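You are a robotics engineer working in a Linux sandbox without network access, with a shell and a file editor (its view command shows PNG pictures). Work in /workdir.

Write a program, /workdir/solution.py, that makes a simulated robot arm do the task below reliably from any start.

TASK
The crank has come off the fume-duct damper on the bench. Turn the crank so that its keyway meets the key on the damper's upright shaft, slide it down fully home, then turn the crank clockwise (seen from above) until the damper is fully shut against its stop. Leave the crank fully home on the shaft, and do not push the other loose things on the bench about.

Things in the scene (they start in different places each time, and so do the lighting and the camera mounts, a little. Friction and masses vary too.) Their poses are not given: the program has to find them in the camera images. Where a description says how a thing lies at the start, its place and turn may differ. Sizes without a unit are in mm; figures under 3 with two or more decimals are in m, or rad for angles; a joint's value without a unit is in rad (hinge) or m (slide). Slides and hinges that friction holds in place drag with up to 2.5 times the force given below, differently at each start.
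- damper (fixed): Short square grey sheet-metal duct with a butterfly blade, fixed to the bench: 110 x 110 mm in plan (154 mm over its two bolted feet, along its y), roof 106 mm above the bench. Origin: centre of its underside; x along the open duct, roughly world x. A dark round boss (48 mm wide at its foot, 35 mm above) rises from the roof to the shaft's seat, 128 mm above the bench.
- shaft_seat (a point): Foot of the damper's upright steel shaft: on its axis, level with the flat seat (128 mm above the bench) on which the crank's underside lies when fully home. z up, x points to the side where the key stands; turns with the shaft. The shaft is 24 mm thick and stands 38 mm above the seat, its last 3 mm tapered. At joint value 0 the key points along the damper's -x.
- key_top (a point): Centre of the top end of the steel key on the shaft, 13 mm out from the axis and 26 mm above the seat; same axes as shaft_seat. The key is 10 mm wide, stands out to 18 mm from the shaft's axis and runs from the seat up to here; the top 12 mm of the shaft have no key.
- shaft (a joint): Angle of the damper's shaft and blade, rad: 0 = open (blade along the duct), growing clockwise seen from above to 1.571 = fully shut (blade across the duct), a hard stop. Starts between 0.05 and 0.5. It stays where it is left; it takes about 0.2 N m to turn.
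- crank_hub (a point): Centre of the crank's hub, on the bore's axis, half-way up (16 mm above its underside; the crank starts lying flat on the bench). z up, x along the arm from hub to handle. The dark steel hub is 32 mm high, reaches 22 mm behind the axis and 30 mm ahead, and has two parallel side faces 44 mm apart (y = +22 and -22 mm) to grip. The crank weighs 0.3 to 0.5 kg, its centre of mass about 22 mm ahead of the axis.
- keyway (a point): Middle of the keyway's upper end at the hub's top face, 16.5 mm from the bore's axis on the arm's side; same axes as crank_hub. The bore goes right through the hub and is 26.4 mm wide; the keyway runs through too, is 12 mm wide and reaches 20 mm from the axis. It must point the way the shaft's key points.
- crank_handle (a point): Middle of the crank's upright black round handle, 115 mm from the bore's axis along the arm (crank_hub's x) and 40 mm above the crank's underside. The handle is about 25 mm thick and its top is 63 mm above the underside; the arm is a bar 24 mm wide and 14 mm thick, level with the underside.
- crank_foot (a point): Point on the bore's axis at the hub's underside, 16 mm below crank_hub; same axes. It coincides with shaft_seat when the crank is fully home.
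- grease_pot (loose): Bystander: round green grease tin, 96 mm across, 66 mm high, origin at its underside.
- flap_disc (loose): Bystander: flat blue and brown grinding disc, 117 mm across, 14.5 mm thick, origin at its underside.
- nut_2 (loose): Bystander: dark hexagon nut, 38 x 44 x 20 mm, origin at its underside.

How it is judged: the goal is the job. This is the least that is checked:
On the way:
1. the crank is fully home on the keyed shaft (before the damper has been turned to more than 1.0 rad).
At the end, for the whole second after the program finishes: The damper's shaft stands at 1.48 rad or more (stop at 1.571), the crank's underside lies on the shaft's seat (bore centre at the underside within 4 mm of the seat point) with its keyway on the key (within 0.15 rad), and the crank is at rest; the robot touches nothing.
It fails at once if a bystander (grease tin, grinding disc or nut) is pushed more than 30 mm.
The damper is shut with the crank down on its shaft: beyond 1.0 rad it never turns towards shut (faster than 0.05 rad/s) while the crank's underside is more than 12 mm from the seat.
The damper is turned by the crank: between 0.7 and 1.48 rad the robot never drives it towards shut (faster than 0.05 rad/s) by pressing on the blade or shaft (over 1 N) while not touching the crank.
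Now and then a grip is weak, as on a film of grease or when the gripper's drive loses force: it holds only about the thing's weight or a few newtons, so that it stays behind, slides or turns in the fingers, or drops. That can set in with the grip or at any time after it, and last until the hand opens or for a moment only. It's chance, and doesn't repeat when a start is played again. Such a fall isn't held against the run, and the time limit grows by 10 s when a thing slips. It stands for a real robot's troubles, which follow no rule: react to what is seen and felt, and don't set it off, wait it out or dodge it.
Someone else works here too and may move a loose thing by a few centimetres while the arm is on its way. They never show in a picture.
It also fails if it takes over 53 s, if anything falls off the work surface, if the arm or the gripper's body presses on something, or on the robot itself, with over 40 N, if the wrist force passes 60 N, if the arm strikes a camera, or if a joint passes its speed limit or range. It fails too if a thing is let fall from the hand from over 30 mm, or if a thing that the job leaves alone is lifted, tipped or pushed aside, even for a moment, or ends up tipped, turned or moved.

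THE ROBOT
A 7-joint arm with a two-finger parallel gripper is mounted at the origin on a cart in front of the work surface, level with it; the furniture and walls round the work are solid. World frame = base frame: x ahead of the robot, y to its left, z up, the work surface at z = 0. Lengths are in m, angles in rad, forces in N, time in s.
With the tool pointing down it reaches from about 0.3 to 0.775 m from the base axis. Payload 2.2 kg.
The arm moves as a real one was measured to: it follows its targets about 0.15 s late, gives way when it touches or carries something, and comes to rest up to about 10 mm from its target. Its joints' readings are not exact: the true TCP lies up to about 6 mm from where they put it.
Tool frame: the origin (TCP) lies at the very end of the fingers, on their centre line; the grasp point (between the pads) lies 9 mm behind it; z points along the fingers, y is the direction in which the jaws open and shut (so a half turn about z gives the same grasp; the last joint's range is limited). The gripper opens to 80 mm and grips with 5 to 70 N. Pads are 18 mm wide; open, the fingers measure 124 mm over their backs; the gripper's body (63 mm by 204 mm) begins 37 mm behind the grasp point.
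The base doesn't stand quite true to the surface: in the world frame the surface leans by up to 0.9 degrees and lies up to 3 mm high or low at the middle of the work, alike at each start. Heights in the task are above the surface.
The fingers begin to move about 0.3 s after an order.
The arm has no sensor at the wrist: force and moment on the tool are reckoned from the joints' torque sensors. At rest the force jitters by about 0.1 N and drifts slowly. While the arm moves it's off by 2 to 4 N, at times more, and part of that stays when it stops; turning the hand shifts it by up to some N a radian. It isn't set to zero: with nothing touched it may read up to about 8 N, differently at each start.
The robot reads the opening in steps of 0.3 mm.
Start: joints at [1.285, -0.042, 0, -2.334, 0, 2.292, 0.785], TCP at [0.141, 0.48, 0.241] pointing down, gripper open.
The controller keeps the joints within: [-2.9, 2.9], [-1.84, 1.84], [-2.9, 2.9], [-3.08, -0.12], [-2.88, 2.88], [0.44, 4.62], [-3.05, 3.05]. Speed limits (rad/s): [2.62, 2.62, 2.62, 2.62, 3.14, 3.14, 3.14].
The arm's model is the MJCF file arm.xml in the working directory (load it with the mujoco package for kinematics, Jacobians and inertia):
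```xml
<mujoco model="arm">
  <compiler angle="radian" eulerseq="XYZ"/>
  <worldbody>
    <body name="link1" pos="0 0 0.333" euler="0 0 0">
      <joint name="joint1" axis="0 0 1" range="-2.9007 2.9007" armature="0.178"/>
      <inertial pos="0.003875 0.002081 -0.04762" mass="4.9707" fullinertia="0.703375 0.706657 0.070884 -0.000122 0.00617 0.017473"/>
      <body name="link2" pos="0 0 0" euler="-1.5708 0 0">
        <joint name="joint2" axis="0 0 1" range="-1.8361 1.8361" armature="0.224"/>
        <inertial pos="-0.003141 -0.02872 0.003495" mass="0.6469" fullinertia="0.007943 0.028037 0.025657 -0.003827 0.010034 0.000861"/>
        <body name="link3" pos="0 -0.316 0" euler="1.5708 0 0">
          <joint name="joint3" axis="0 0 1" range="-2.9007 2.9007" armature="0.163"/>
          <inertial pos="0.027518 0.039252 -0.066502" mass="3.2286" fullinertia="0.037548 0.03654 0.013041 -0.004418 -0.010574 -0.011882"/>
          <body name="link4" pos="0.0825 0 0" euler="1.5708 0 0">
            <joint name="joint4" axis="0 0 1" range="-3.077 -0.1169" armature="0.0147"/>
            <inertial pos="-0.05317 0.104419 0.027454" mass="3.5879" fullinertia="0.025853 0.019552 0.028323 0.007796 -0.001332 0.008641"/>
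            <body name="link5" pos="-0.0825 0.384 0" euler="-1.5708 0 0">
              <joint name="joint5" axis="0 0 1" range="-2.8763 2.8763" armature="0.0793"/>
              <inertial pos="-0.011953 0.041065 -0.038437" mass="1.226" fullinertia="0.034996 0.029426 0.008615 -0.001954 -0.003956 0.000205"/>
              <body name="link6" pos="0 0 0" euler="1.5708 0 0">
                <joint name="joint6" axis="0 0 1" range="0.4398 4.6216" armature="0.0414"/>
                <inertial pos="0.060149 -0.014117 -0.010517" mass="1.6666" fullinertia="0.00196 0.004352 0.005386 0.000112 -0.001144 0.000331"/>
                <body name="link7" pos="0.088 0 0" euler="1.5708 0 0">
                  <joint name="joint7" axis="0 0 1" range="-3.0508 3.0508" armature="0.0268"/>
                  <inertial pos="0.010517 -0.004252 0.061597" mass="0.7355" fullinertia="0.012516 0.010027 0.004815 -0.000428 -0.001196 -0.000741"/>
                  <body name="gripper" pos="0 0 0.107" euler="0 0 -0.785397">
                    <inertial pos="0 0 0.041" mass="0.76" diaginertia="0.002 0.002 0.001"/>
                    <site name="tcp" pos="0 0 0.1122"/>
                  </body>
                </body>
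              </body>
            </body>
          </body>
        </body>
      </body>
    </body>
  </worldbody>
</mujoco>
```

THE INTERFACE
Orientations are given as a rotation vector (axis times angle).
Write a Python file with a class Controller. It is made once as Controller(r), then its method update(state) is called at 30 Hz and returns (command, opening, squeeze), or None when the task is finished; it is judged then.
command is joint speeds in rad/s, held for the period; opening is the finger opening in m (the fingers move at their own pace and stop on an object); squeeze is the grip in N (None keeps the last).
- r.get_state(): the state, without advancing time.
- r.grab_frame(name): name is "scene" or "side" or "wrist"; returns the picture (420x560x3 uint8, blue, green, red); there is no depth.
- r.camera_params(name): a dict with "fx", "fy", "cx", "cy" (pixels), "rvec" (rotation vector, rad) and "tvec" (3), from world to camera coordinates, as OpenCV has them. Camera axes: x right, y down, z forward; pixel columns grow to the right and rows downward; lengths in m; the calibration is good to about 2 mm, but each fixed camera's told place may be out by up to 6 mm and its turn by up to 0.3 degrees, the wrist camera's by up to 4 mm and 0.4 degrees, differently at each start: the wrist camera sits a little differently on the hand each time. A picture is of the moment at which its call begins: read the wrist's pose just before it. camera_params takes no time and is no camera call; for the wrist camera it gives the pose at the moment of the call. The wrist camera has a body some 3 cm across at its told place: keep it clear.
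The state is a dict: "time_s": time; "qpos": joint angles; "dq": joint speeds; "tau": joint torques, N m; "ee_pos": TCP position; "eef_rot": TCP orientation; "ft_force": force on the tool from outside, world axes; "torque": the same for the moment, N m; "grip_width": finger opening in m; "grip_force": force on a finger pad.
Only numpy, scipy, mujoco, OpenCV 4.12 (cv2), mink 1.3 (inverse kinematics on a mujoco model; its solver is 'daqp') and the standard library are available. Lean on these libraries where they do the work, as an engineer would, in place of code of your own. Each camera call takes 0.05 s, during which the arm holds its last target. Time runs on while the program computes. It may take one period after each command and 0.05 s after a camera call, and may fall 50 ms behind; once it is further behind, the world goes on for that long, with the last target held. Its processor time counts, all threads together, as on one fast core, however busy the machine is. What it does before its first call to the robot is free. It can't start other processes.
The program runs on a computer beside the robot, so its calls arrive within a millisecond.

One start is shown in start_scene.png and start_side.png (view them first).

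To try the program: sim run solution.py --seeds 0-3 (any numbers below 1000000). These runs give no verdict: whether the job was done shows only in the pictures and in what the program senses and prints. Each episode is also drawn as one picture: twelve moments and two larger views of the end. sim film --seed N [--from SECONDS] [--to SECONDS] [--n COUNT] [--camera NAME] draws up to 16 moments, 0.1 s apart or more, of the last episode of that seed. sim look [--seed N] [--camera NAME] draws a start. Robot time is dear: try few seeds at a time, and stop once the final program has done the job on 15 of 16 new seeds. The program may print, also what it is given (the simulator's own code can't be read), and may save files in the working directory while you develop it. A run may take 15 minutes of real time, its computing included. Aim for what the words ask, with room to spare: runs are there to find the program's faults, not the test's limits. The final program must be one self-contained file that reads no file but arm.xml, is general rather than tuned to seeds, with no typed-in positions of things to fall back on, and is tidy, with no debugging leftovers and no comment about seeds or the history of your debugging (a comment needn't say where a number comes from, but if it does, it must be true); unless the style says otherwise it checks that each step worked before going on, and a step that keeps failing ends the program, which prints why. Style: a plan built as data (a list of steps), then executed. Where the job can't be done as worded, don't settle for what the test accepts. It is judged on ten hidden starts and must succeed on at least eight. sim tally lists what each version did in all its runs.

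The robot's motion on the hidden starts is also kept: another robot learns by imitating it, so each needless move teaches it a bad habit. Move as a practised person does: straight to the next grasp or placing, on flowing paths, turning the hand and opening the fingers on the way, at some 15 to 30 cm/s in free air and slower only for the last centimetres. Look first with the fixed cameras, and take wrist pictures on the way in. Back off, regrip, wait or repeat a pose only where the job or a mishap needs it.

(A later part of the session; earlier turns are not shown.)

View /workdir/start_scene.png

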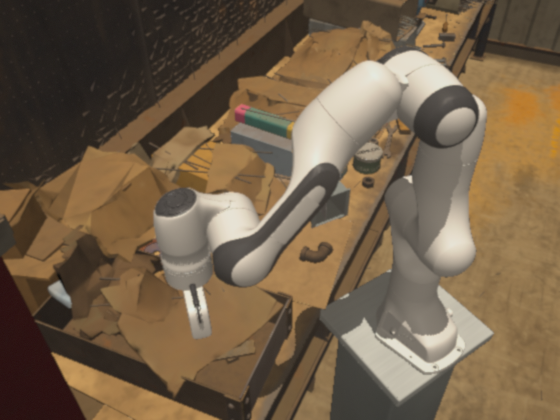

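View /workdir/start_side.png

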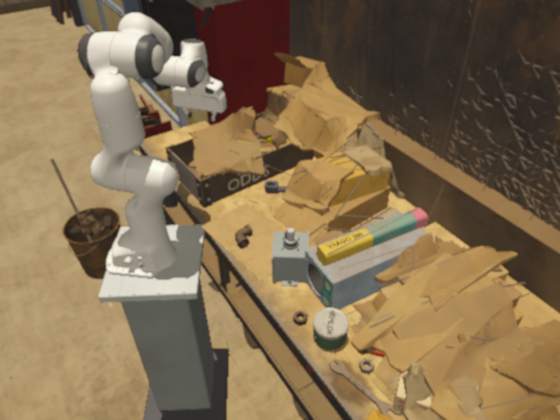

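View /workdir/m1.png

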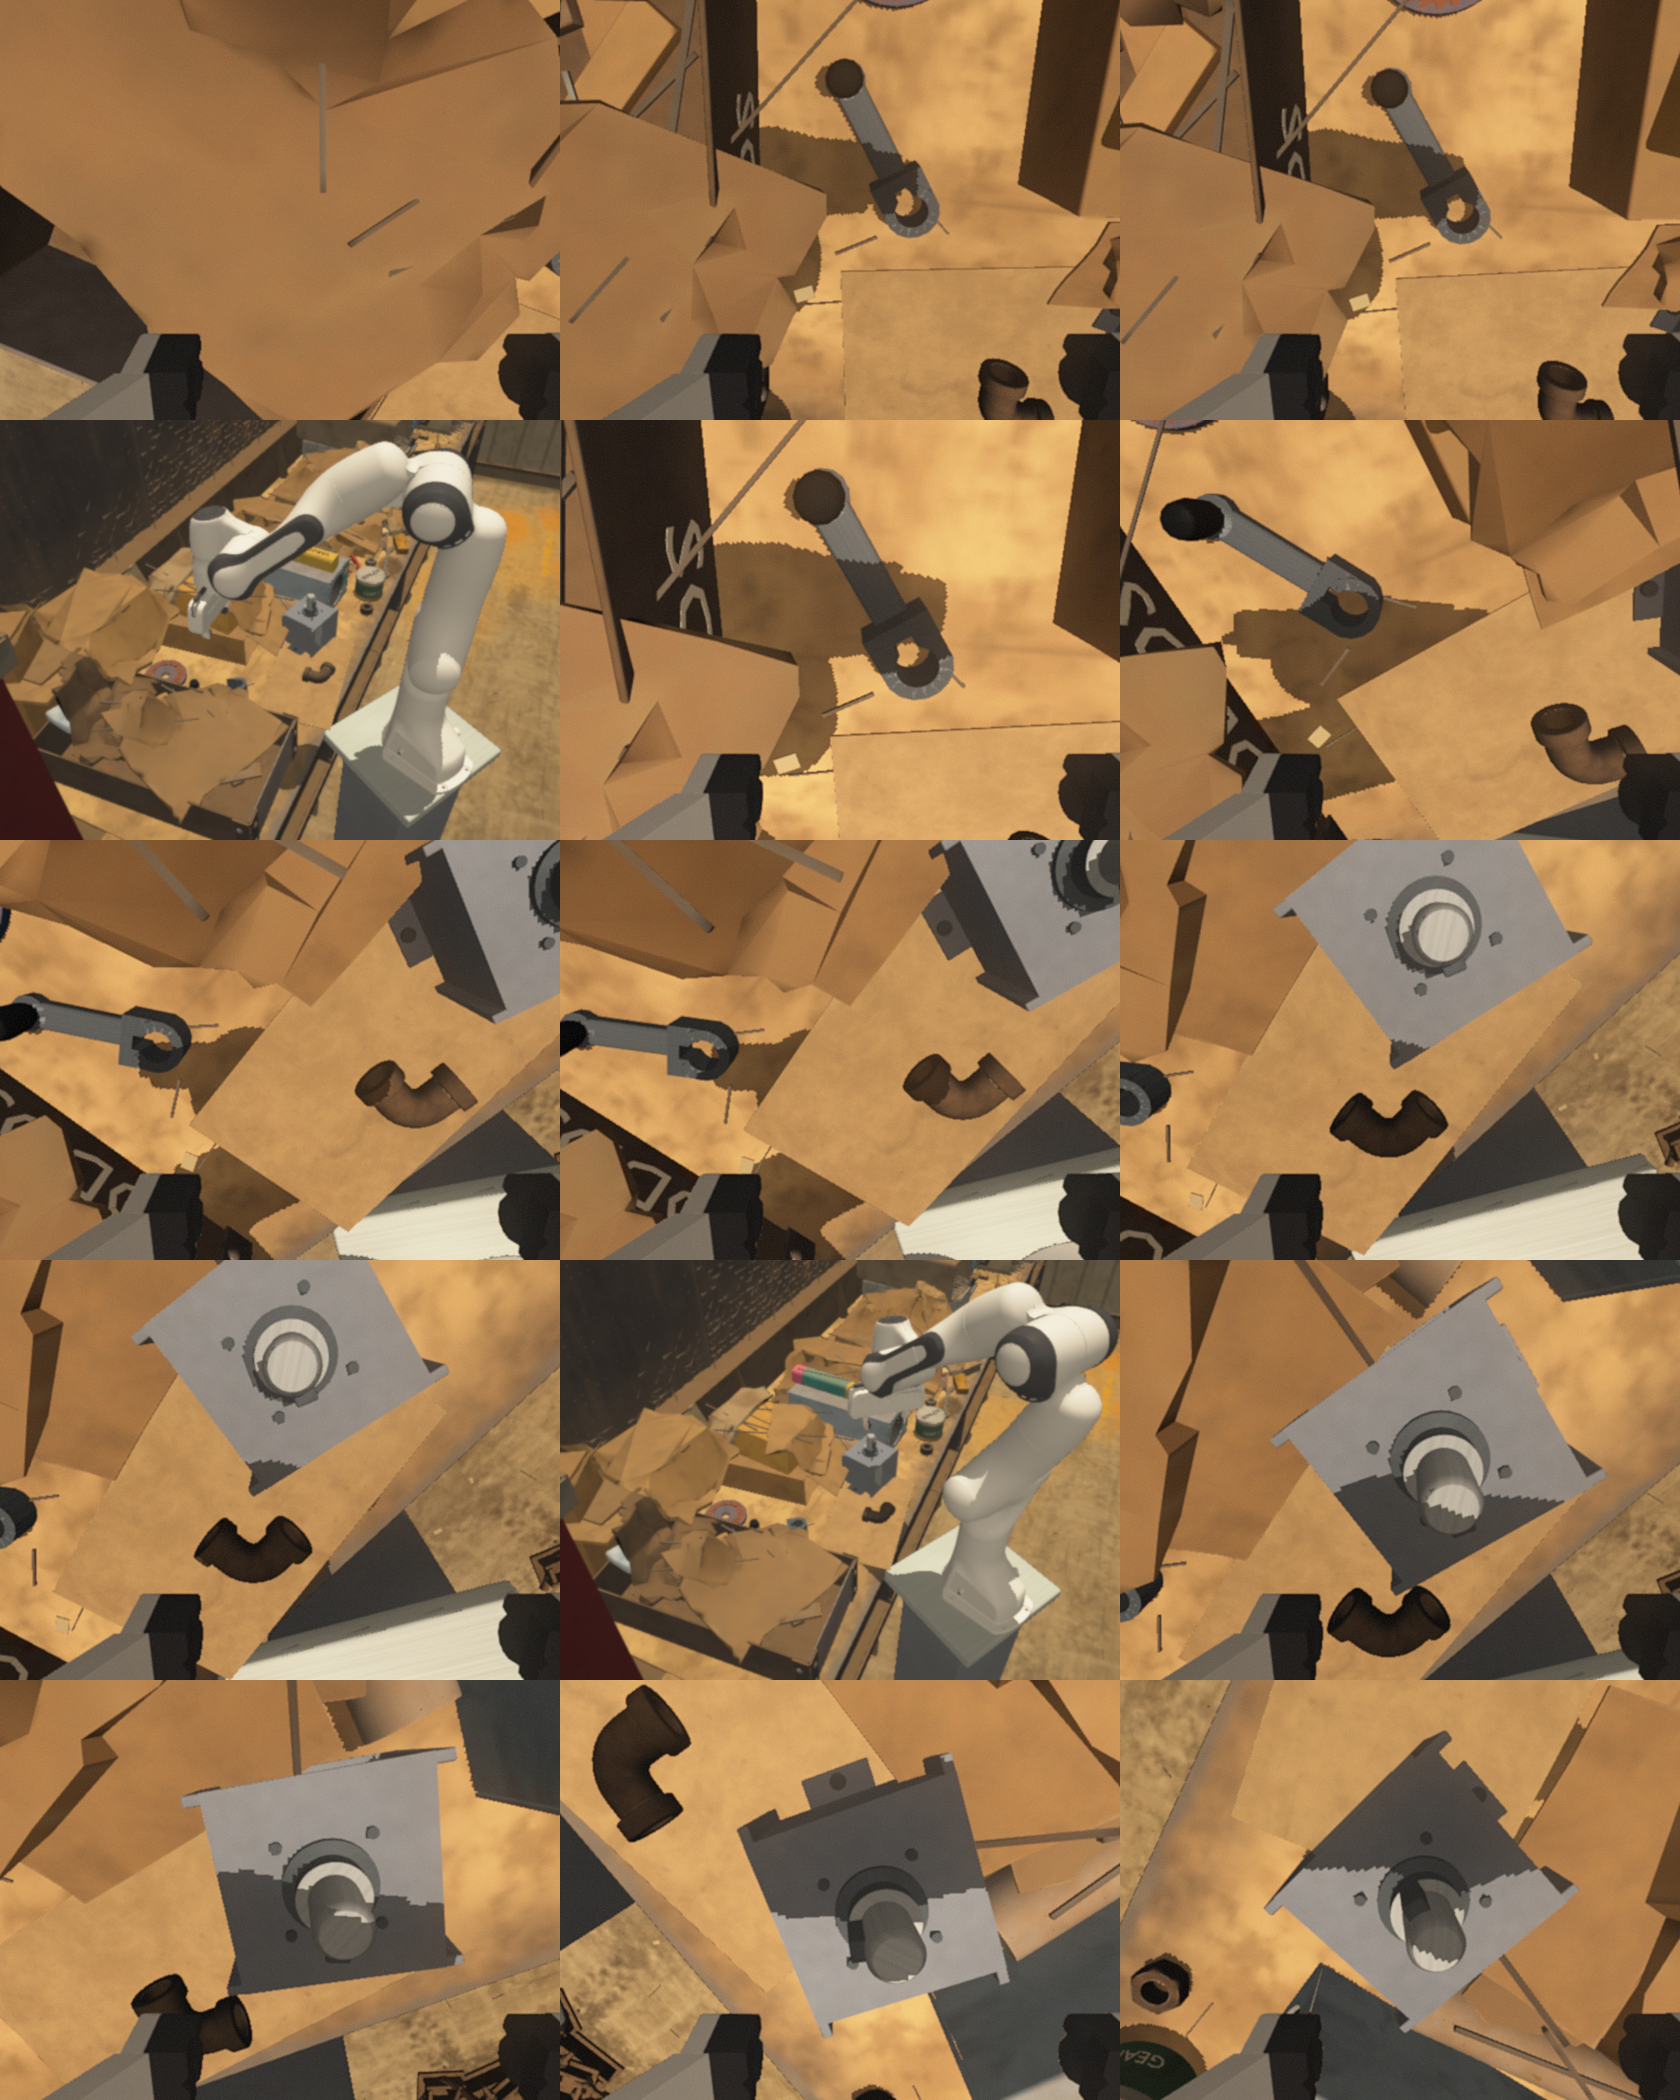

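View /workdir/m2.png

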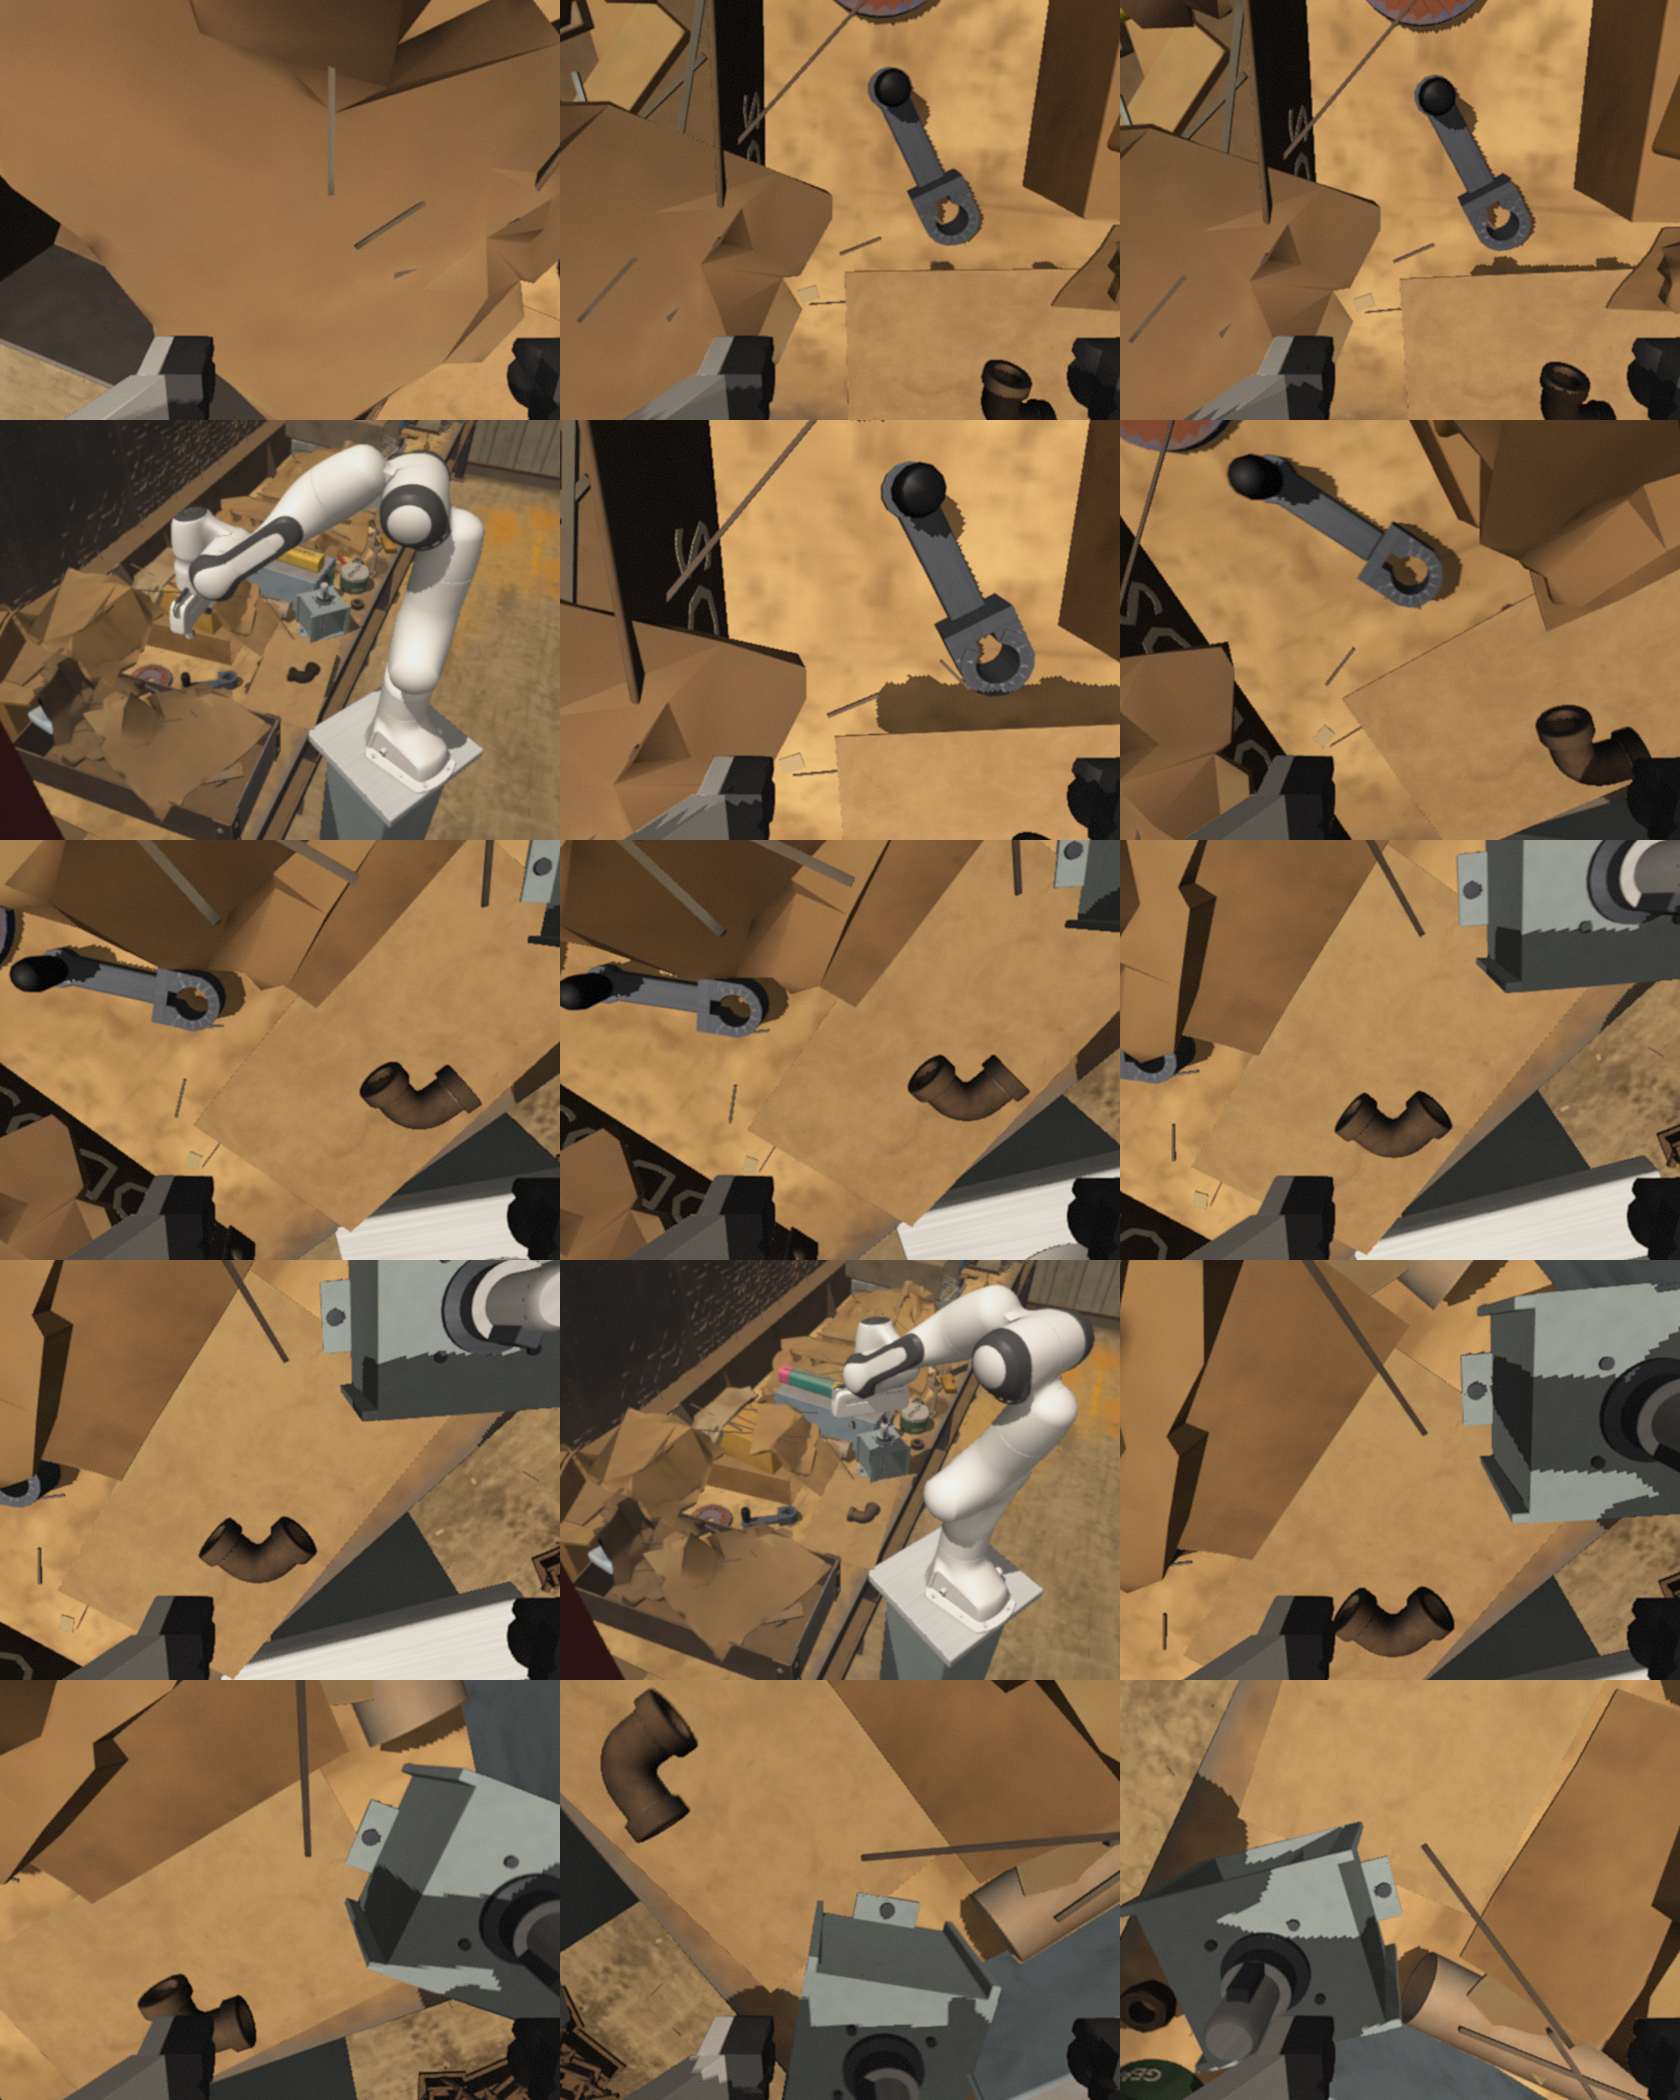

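```bash
cd /workdir; cat > u.py <<'E'
import cv2,numpy as np,pickle,glob
from scipy.spatial.transform import Rotation as R
np.set_printoptions(precision=4,suppress=True,linewidth=200)
P1=[pickle.load(open(f,'rb')) for f in sorted(glob.glob('d/p1*'))]
def Kof(p): return np.array([[p['fx'],0,p['cx']],[0,p['fy'],p['cy']],[0,0,1]])
def ray(p,uv):
    Rm=R.from_rotvec(p['rvec']).as_matrix(); d=Rm.T@np.linalg.solve(Kof(p),[*uv,1]); return -Rm.T@p['tvec'],d/np.linalg.norm(d)
def tri(*obs):
    A=0;b=0
    for p,uv in obs:
        c,d=ray(p,uv);M=np.eye(3)-np.outer(d,d);A=A+M;b=b+M@c
    return np.linalg.solve(A,b)
def onz(p,uv,z):
    c,d=ray(p,uv);return c+d*(z-c[2])/d[2]
def ortho(f,c,z,half,res):
    p=f[2];g=np.arange(half,-half,-res);ys,xs=np.meshgrid(c[1]+g,c[0]+g)
    uv=cv2.projectPoints(np.c_[xs.ravel(),ys.ravel(),0*xs.ravel()+z],p['rvec'],p['tvec'],Kof(p),None)[0].reshape(*xs.shape,2).astype('f')
    return cv2.remap(f[3],uv,None,cv2.INTER_CUBIC)
def gam(i,g=.6): return (255*(i/255.)**g).astype('u1')
E
python -c "
from u import *
fr=P1[2][1]
z=lambda im,x,y,w,s: cv2.resize(gam(im[y:y+w,x:x+w]),(s,s),interpolation=cv2.INTER_CUBIC)
a=[z(fr[8][3],250,20,280,900), z(P1[1][1][15][3],120,0,340,900), z(P1[1][1][19][3],150,60,320,900), z(P1[1][1][20][3],130,40,340,900)]
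cv2.imwrite('m.png',np.vstack([np.hstack(a[:2]),np.hstack(a[2:])]))
cv2.imwrite('o.png',np.vstack([np.hstack([fr[i][3] for i in r]) for r in ((4,6,8),(9,10,11))]))
"
```

View /workdir/m.png

View /workdir/o.png

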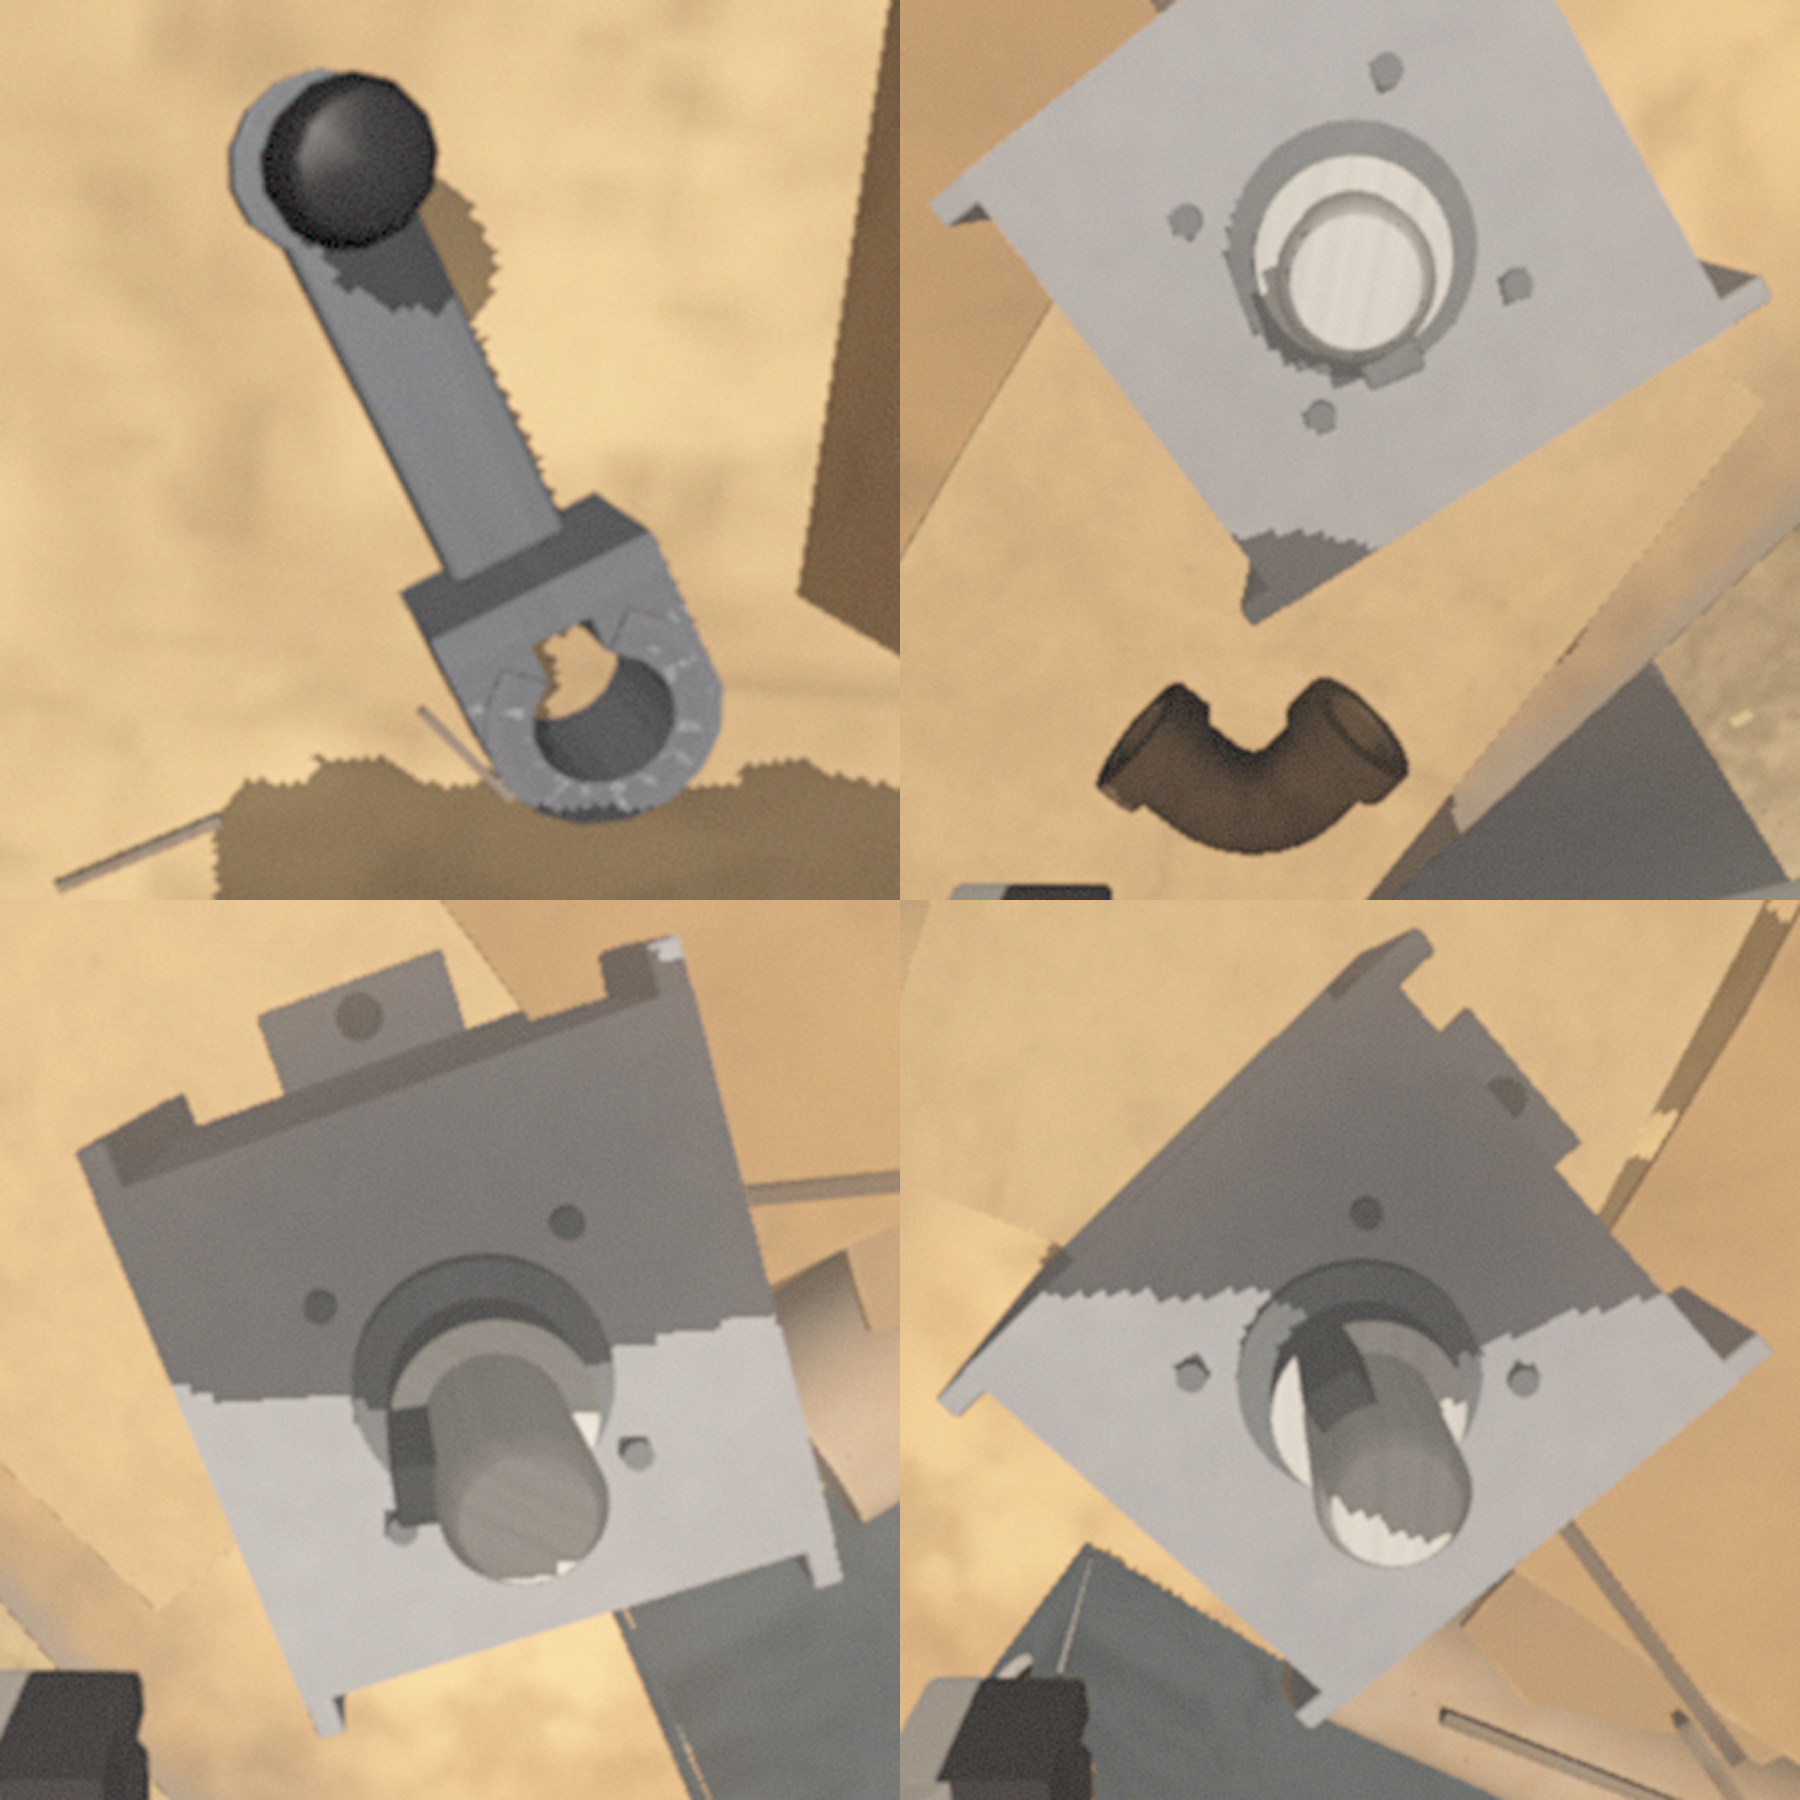

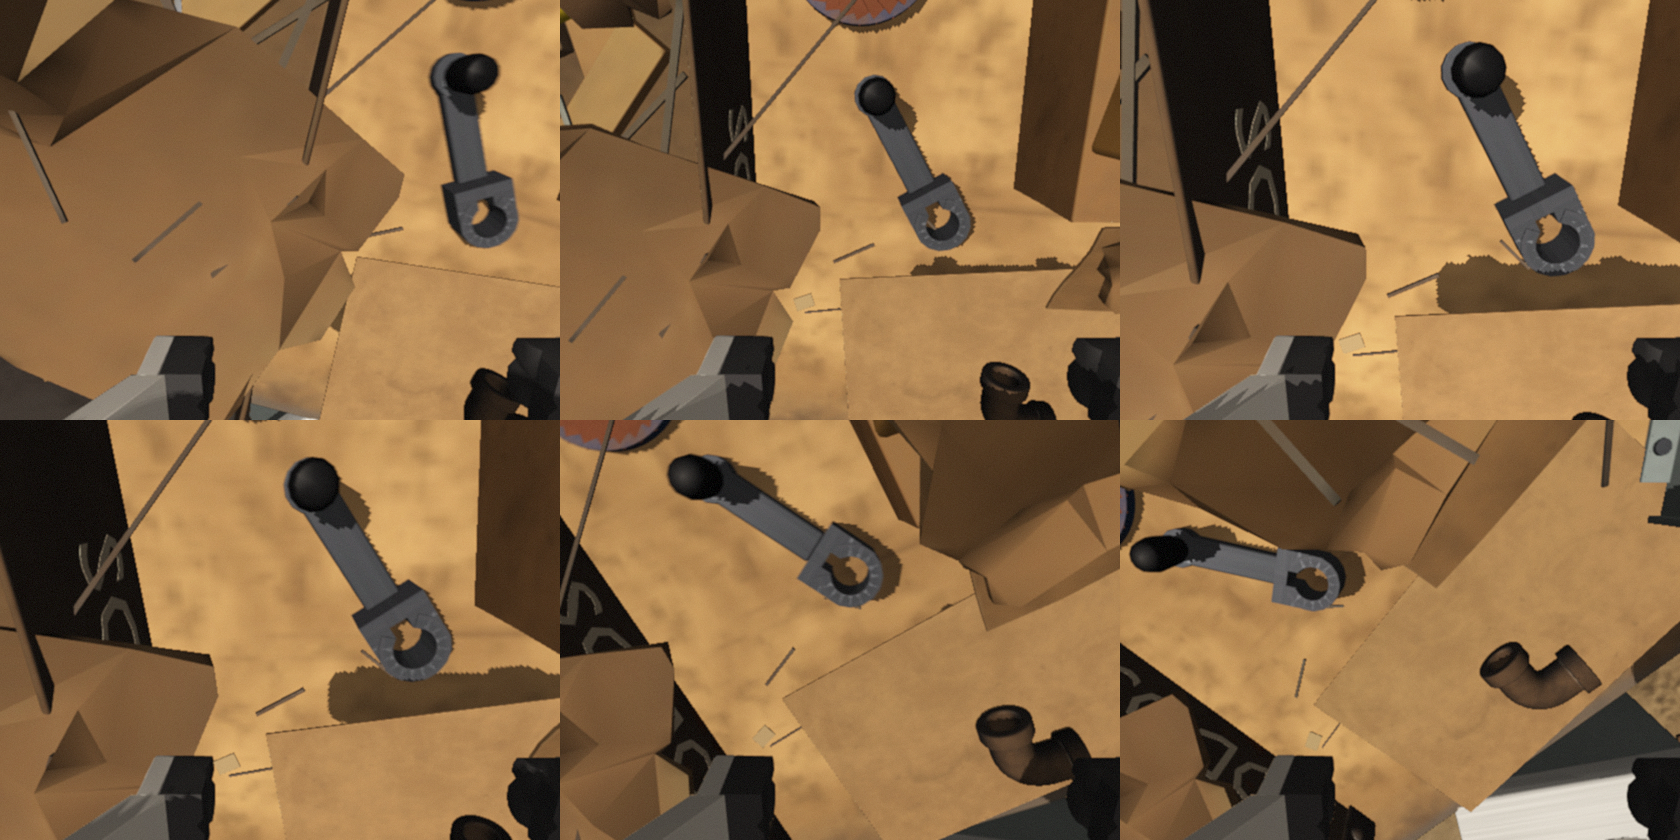

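```bash
cd /workdir; python -c "
from u import *
fr=P1[2][1]; c=lambda i:fr[i][2]
print('box corner bottom',tri((c(6),(454,188)),(c(8),(498,204))), onz(c(6),(454,188),0), onz(c(6),(478,0),0))
print('box corner top',tri((c(6),(512,221)),(c(10),(360,123))))
print('paper tip',tri((c(4),(403,173)),(c(6),(259,205)),(c(8),(245,245)),(c(10),(110,225))))
print('sheet corner',tri((c(4),(358,257)),(c(6),(280,279)),(c(8),(276,317)),(c(10),(223,277)),(c(11),(194,286))))
print('rod end',tri((c(4),(305,162)),(c(6),(147,221)),(c(8),(78,281))))
print('odds',onz(c(6),(192,0),0),onz(c(6),(195,180),0))
print('right paper',tri((c(10),(428,210)),(c(11),(316,167))), tri((c(6),(487,307)),(c(10),(428,210))))
fr=P1[1][1]; c=lambda i:fr[i][2]
s=lambda x,y,w,u,v:(x+u*w/900,y+v*w/900)
top=tri((c(15),s(120,0,340,455,282)),(c(19),s(150,60,320,528,615)),(c(20),s(130,40,340,492,607)));print('shaft top',top)
print(tri((c(15),s(120,0,340,455,282)),(c(17),(330,245))))
o=[]
for i in (15,19):
  o.append(gam(ortho(fr[i],top,top[2]-.06,.09,.0002)))
o.append(gam(ortho(fr[19],top,top[2]-.166,.09,.0002)))
fr=P1[2][1]
h=onz(fr[8][2],(437,242),.032);print(h)
o.append(gam(ortho(fr[8],h+[.01,.05,0],.014,.09,.0002)))
for im in o:
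  for k in range(0,900,50): im[k,::4]=255; im[::4,k]=255
cv2.imwrite('m.png',np.vstack([np.hstack(o[:2]),np.hstack(o[2:])]))
d=pickle.load(open(sorted(glob.glob('d/p0*'))[1],'rb'))
cv2.imwrite('o.png',np.hstack([cv2.resize(P1[1][1][0][3][140:340,220:440],None,fx=4,fy=4,interpolation=2),cv2.resize(P1[1][1][7][3][90:290,140:360],None,fx=4,fy=4,interpolation=2)]))
"
```

View /workdir/m.png

View /workdir/o.png

```text
box corner bottom [ 0.4592  0.1711 -0.024 ] [0.4585 0.1833 0.    ] [0.5763 0.2676 0.    ]
box corner top [0.4526 0.192  0.1061]
paper tip [0.3705 0.3215 0.0812]
sheet corner [0.3004 0.2558 0.0001]
rod end [0.3356 0.375  0.1185]
odds [0.4529 0.443  0.    ] [0.3366 0.3685 0.    ]
right paper [0.3929 0.1226 0.0497] [0.3984 0.1285 0.062 ]
shaft top [ 0.436  -0.024   0.1698]
[ 0.4365 -0.0201  0.1608]
[0.4169 0.2206 0.032 ]
```

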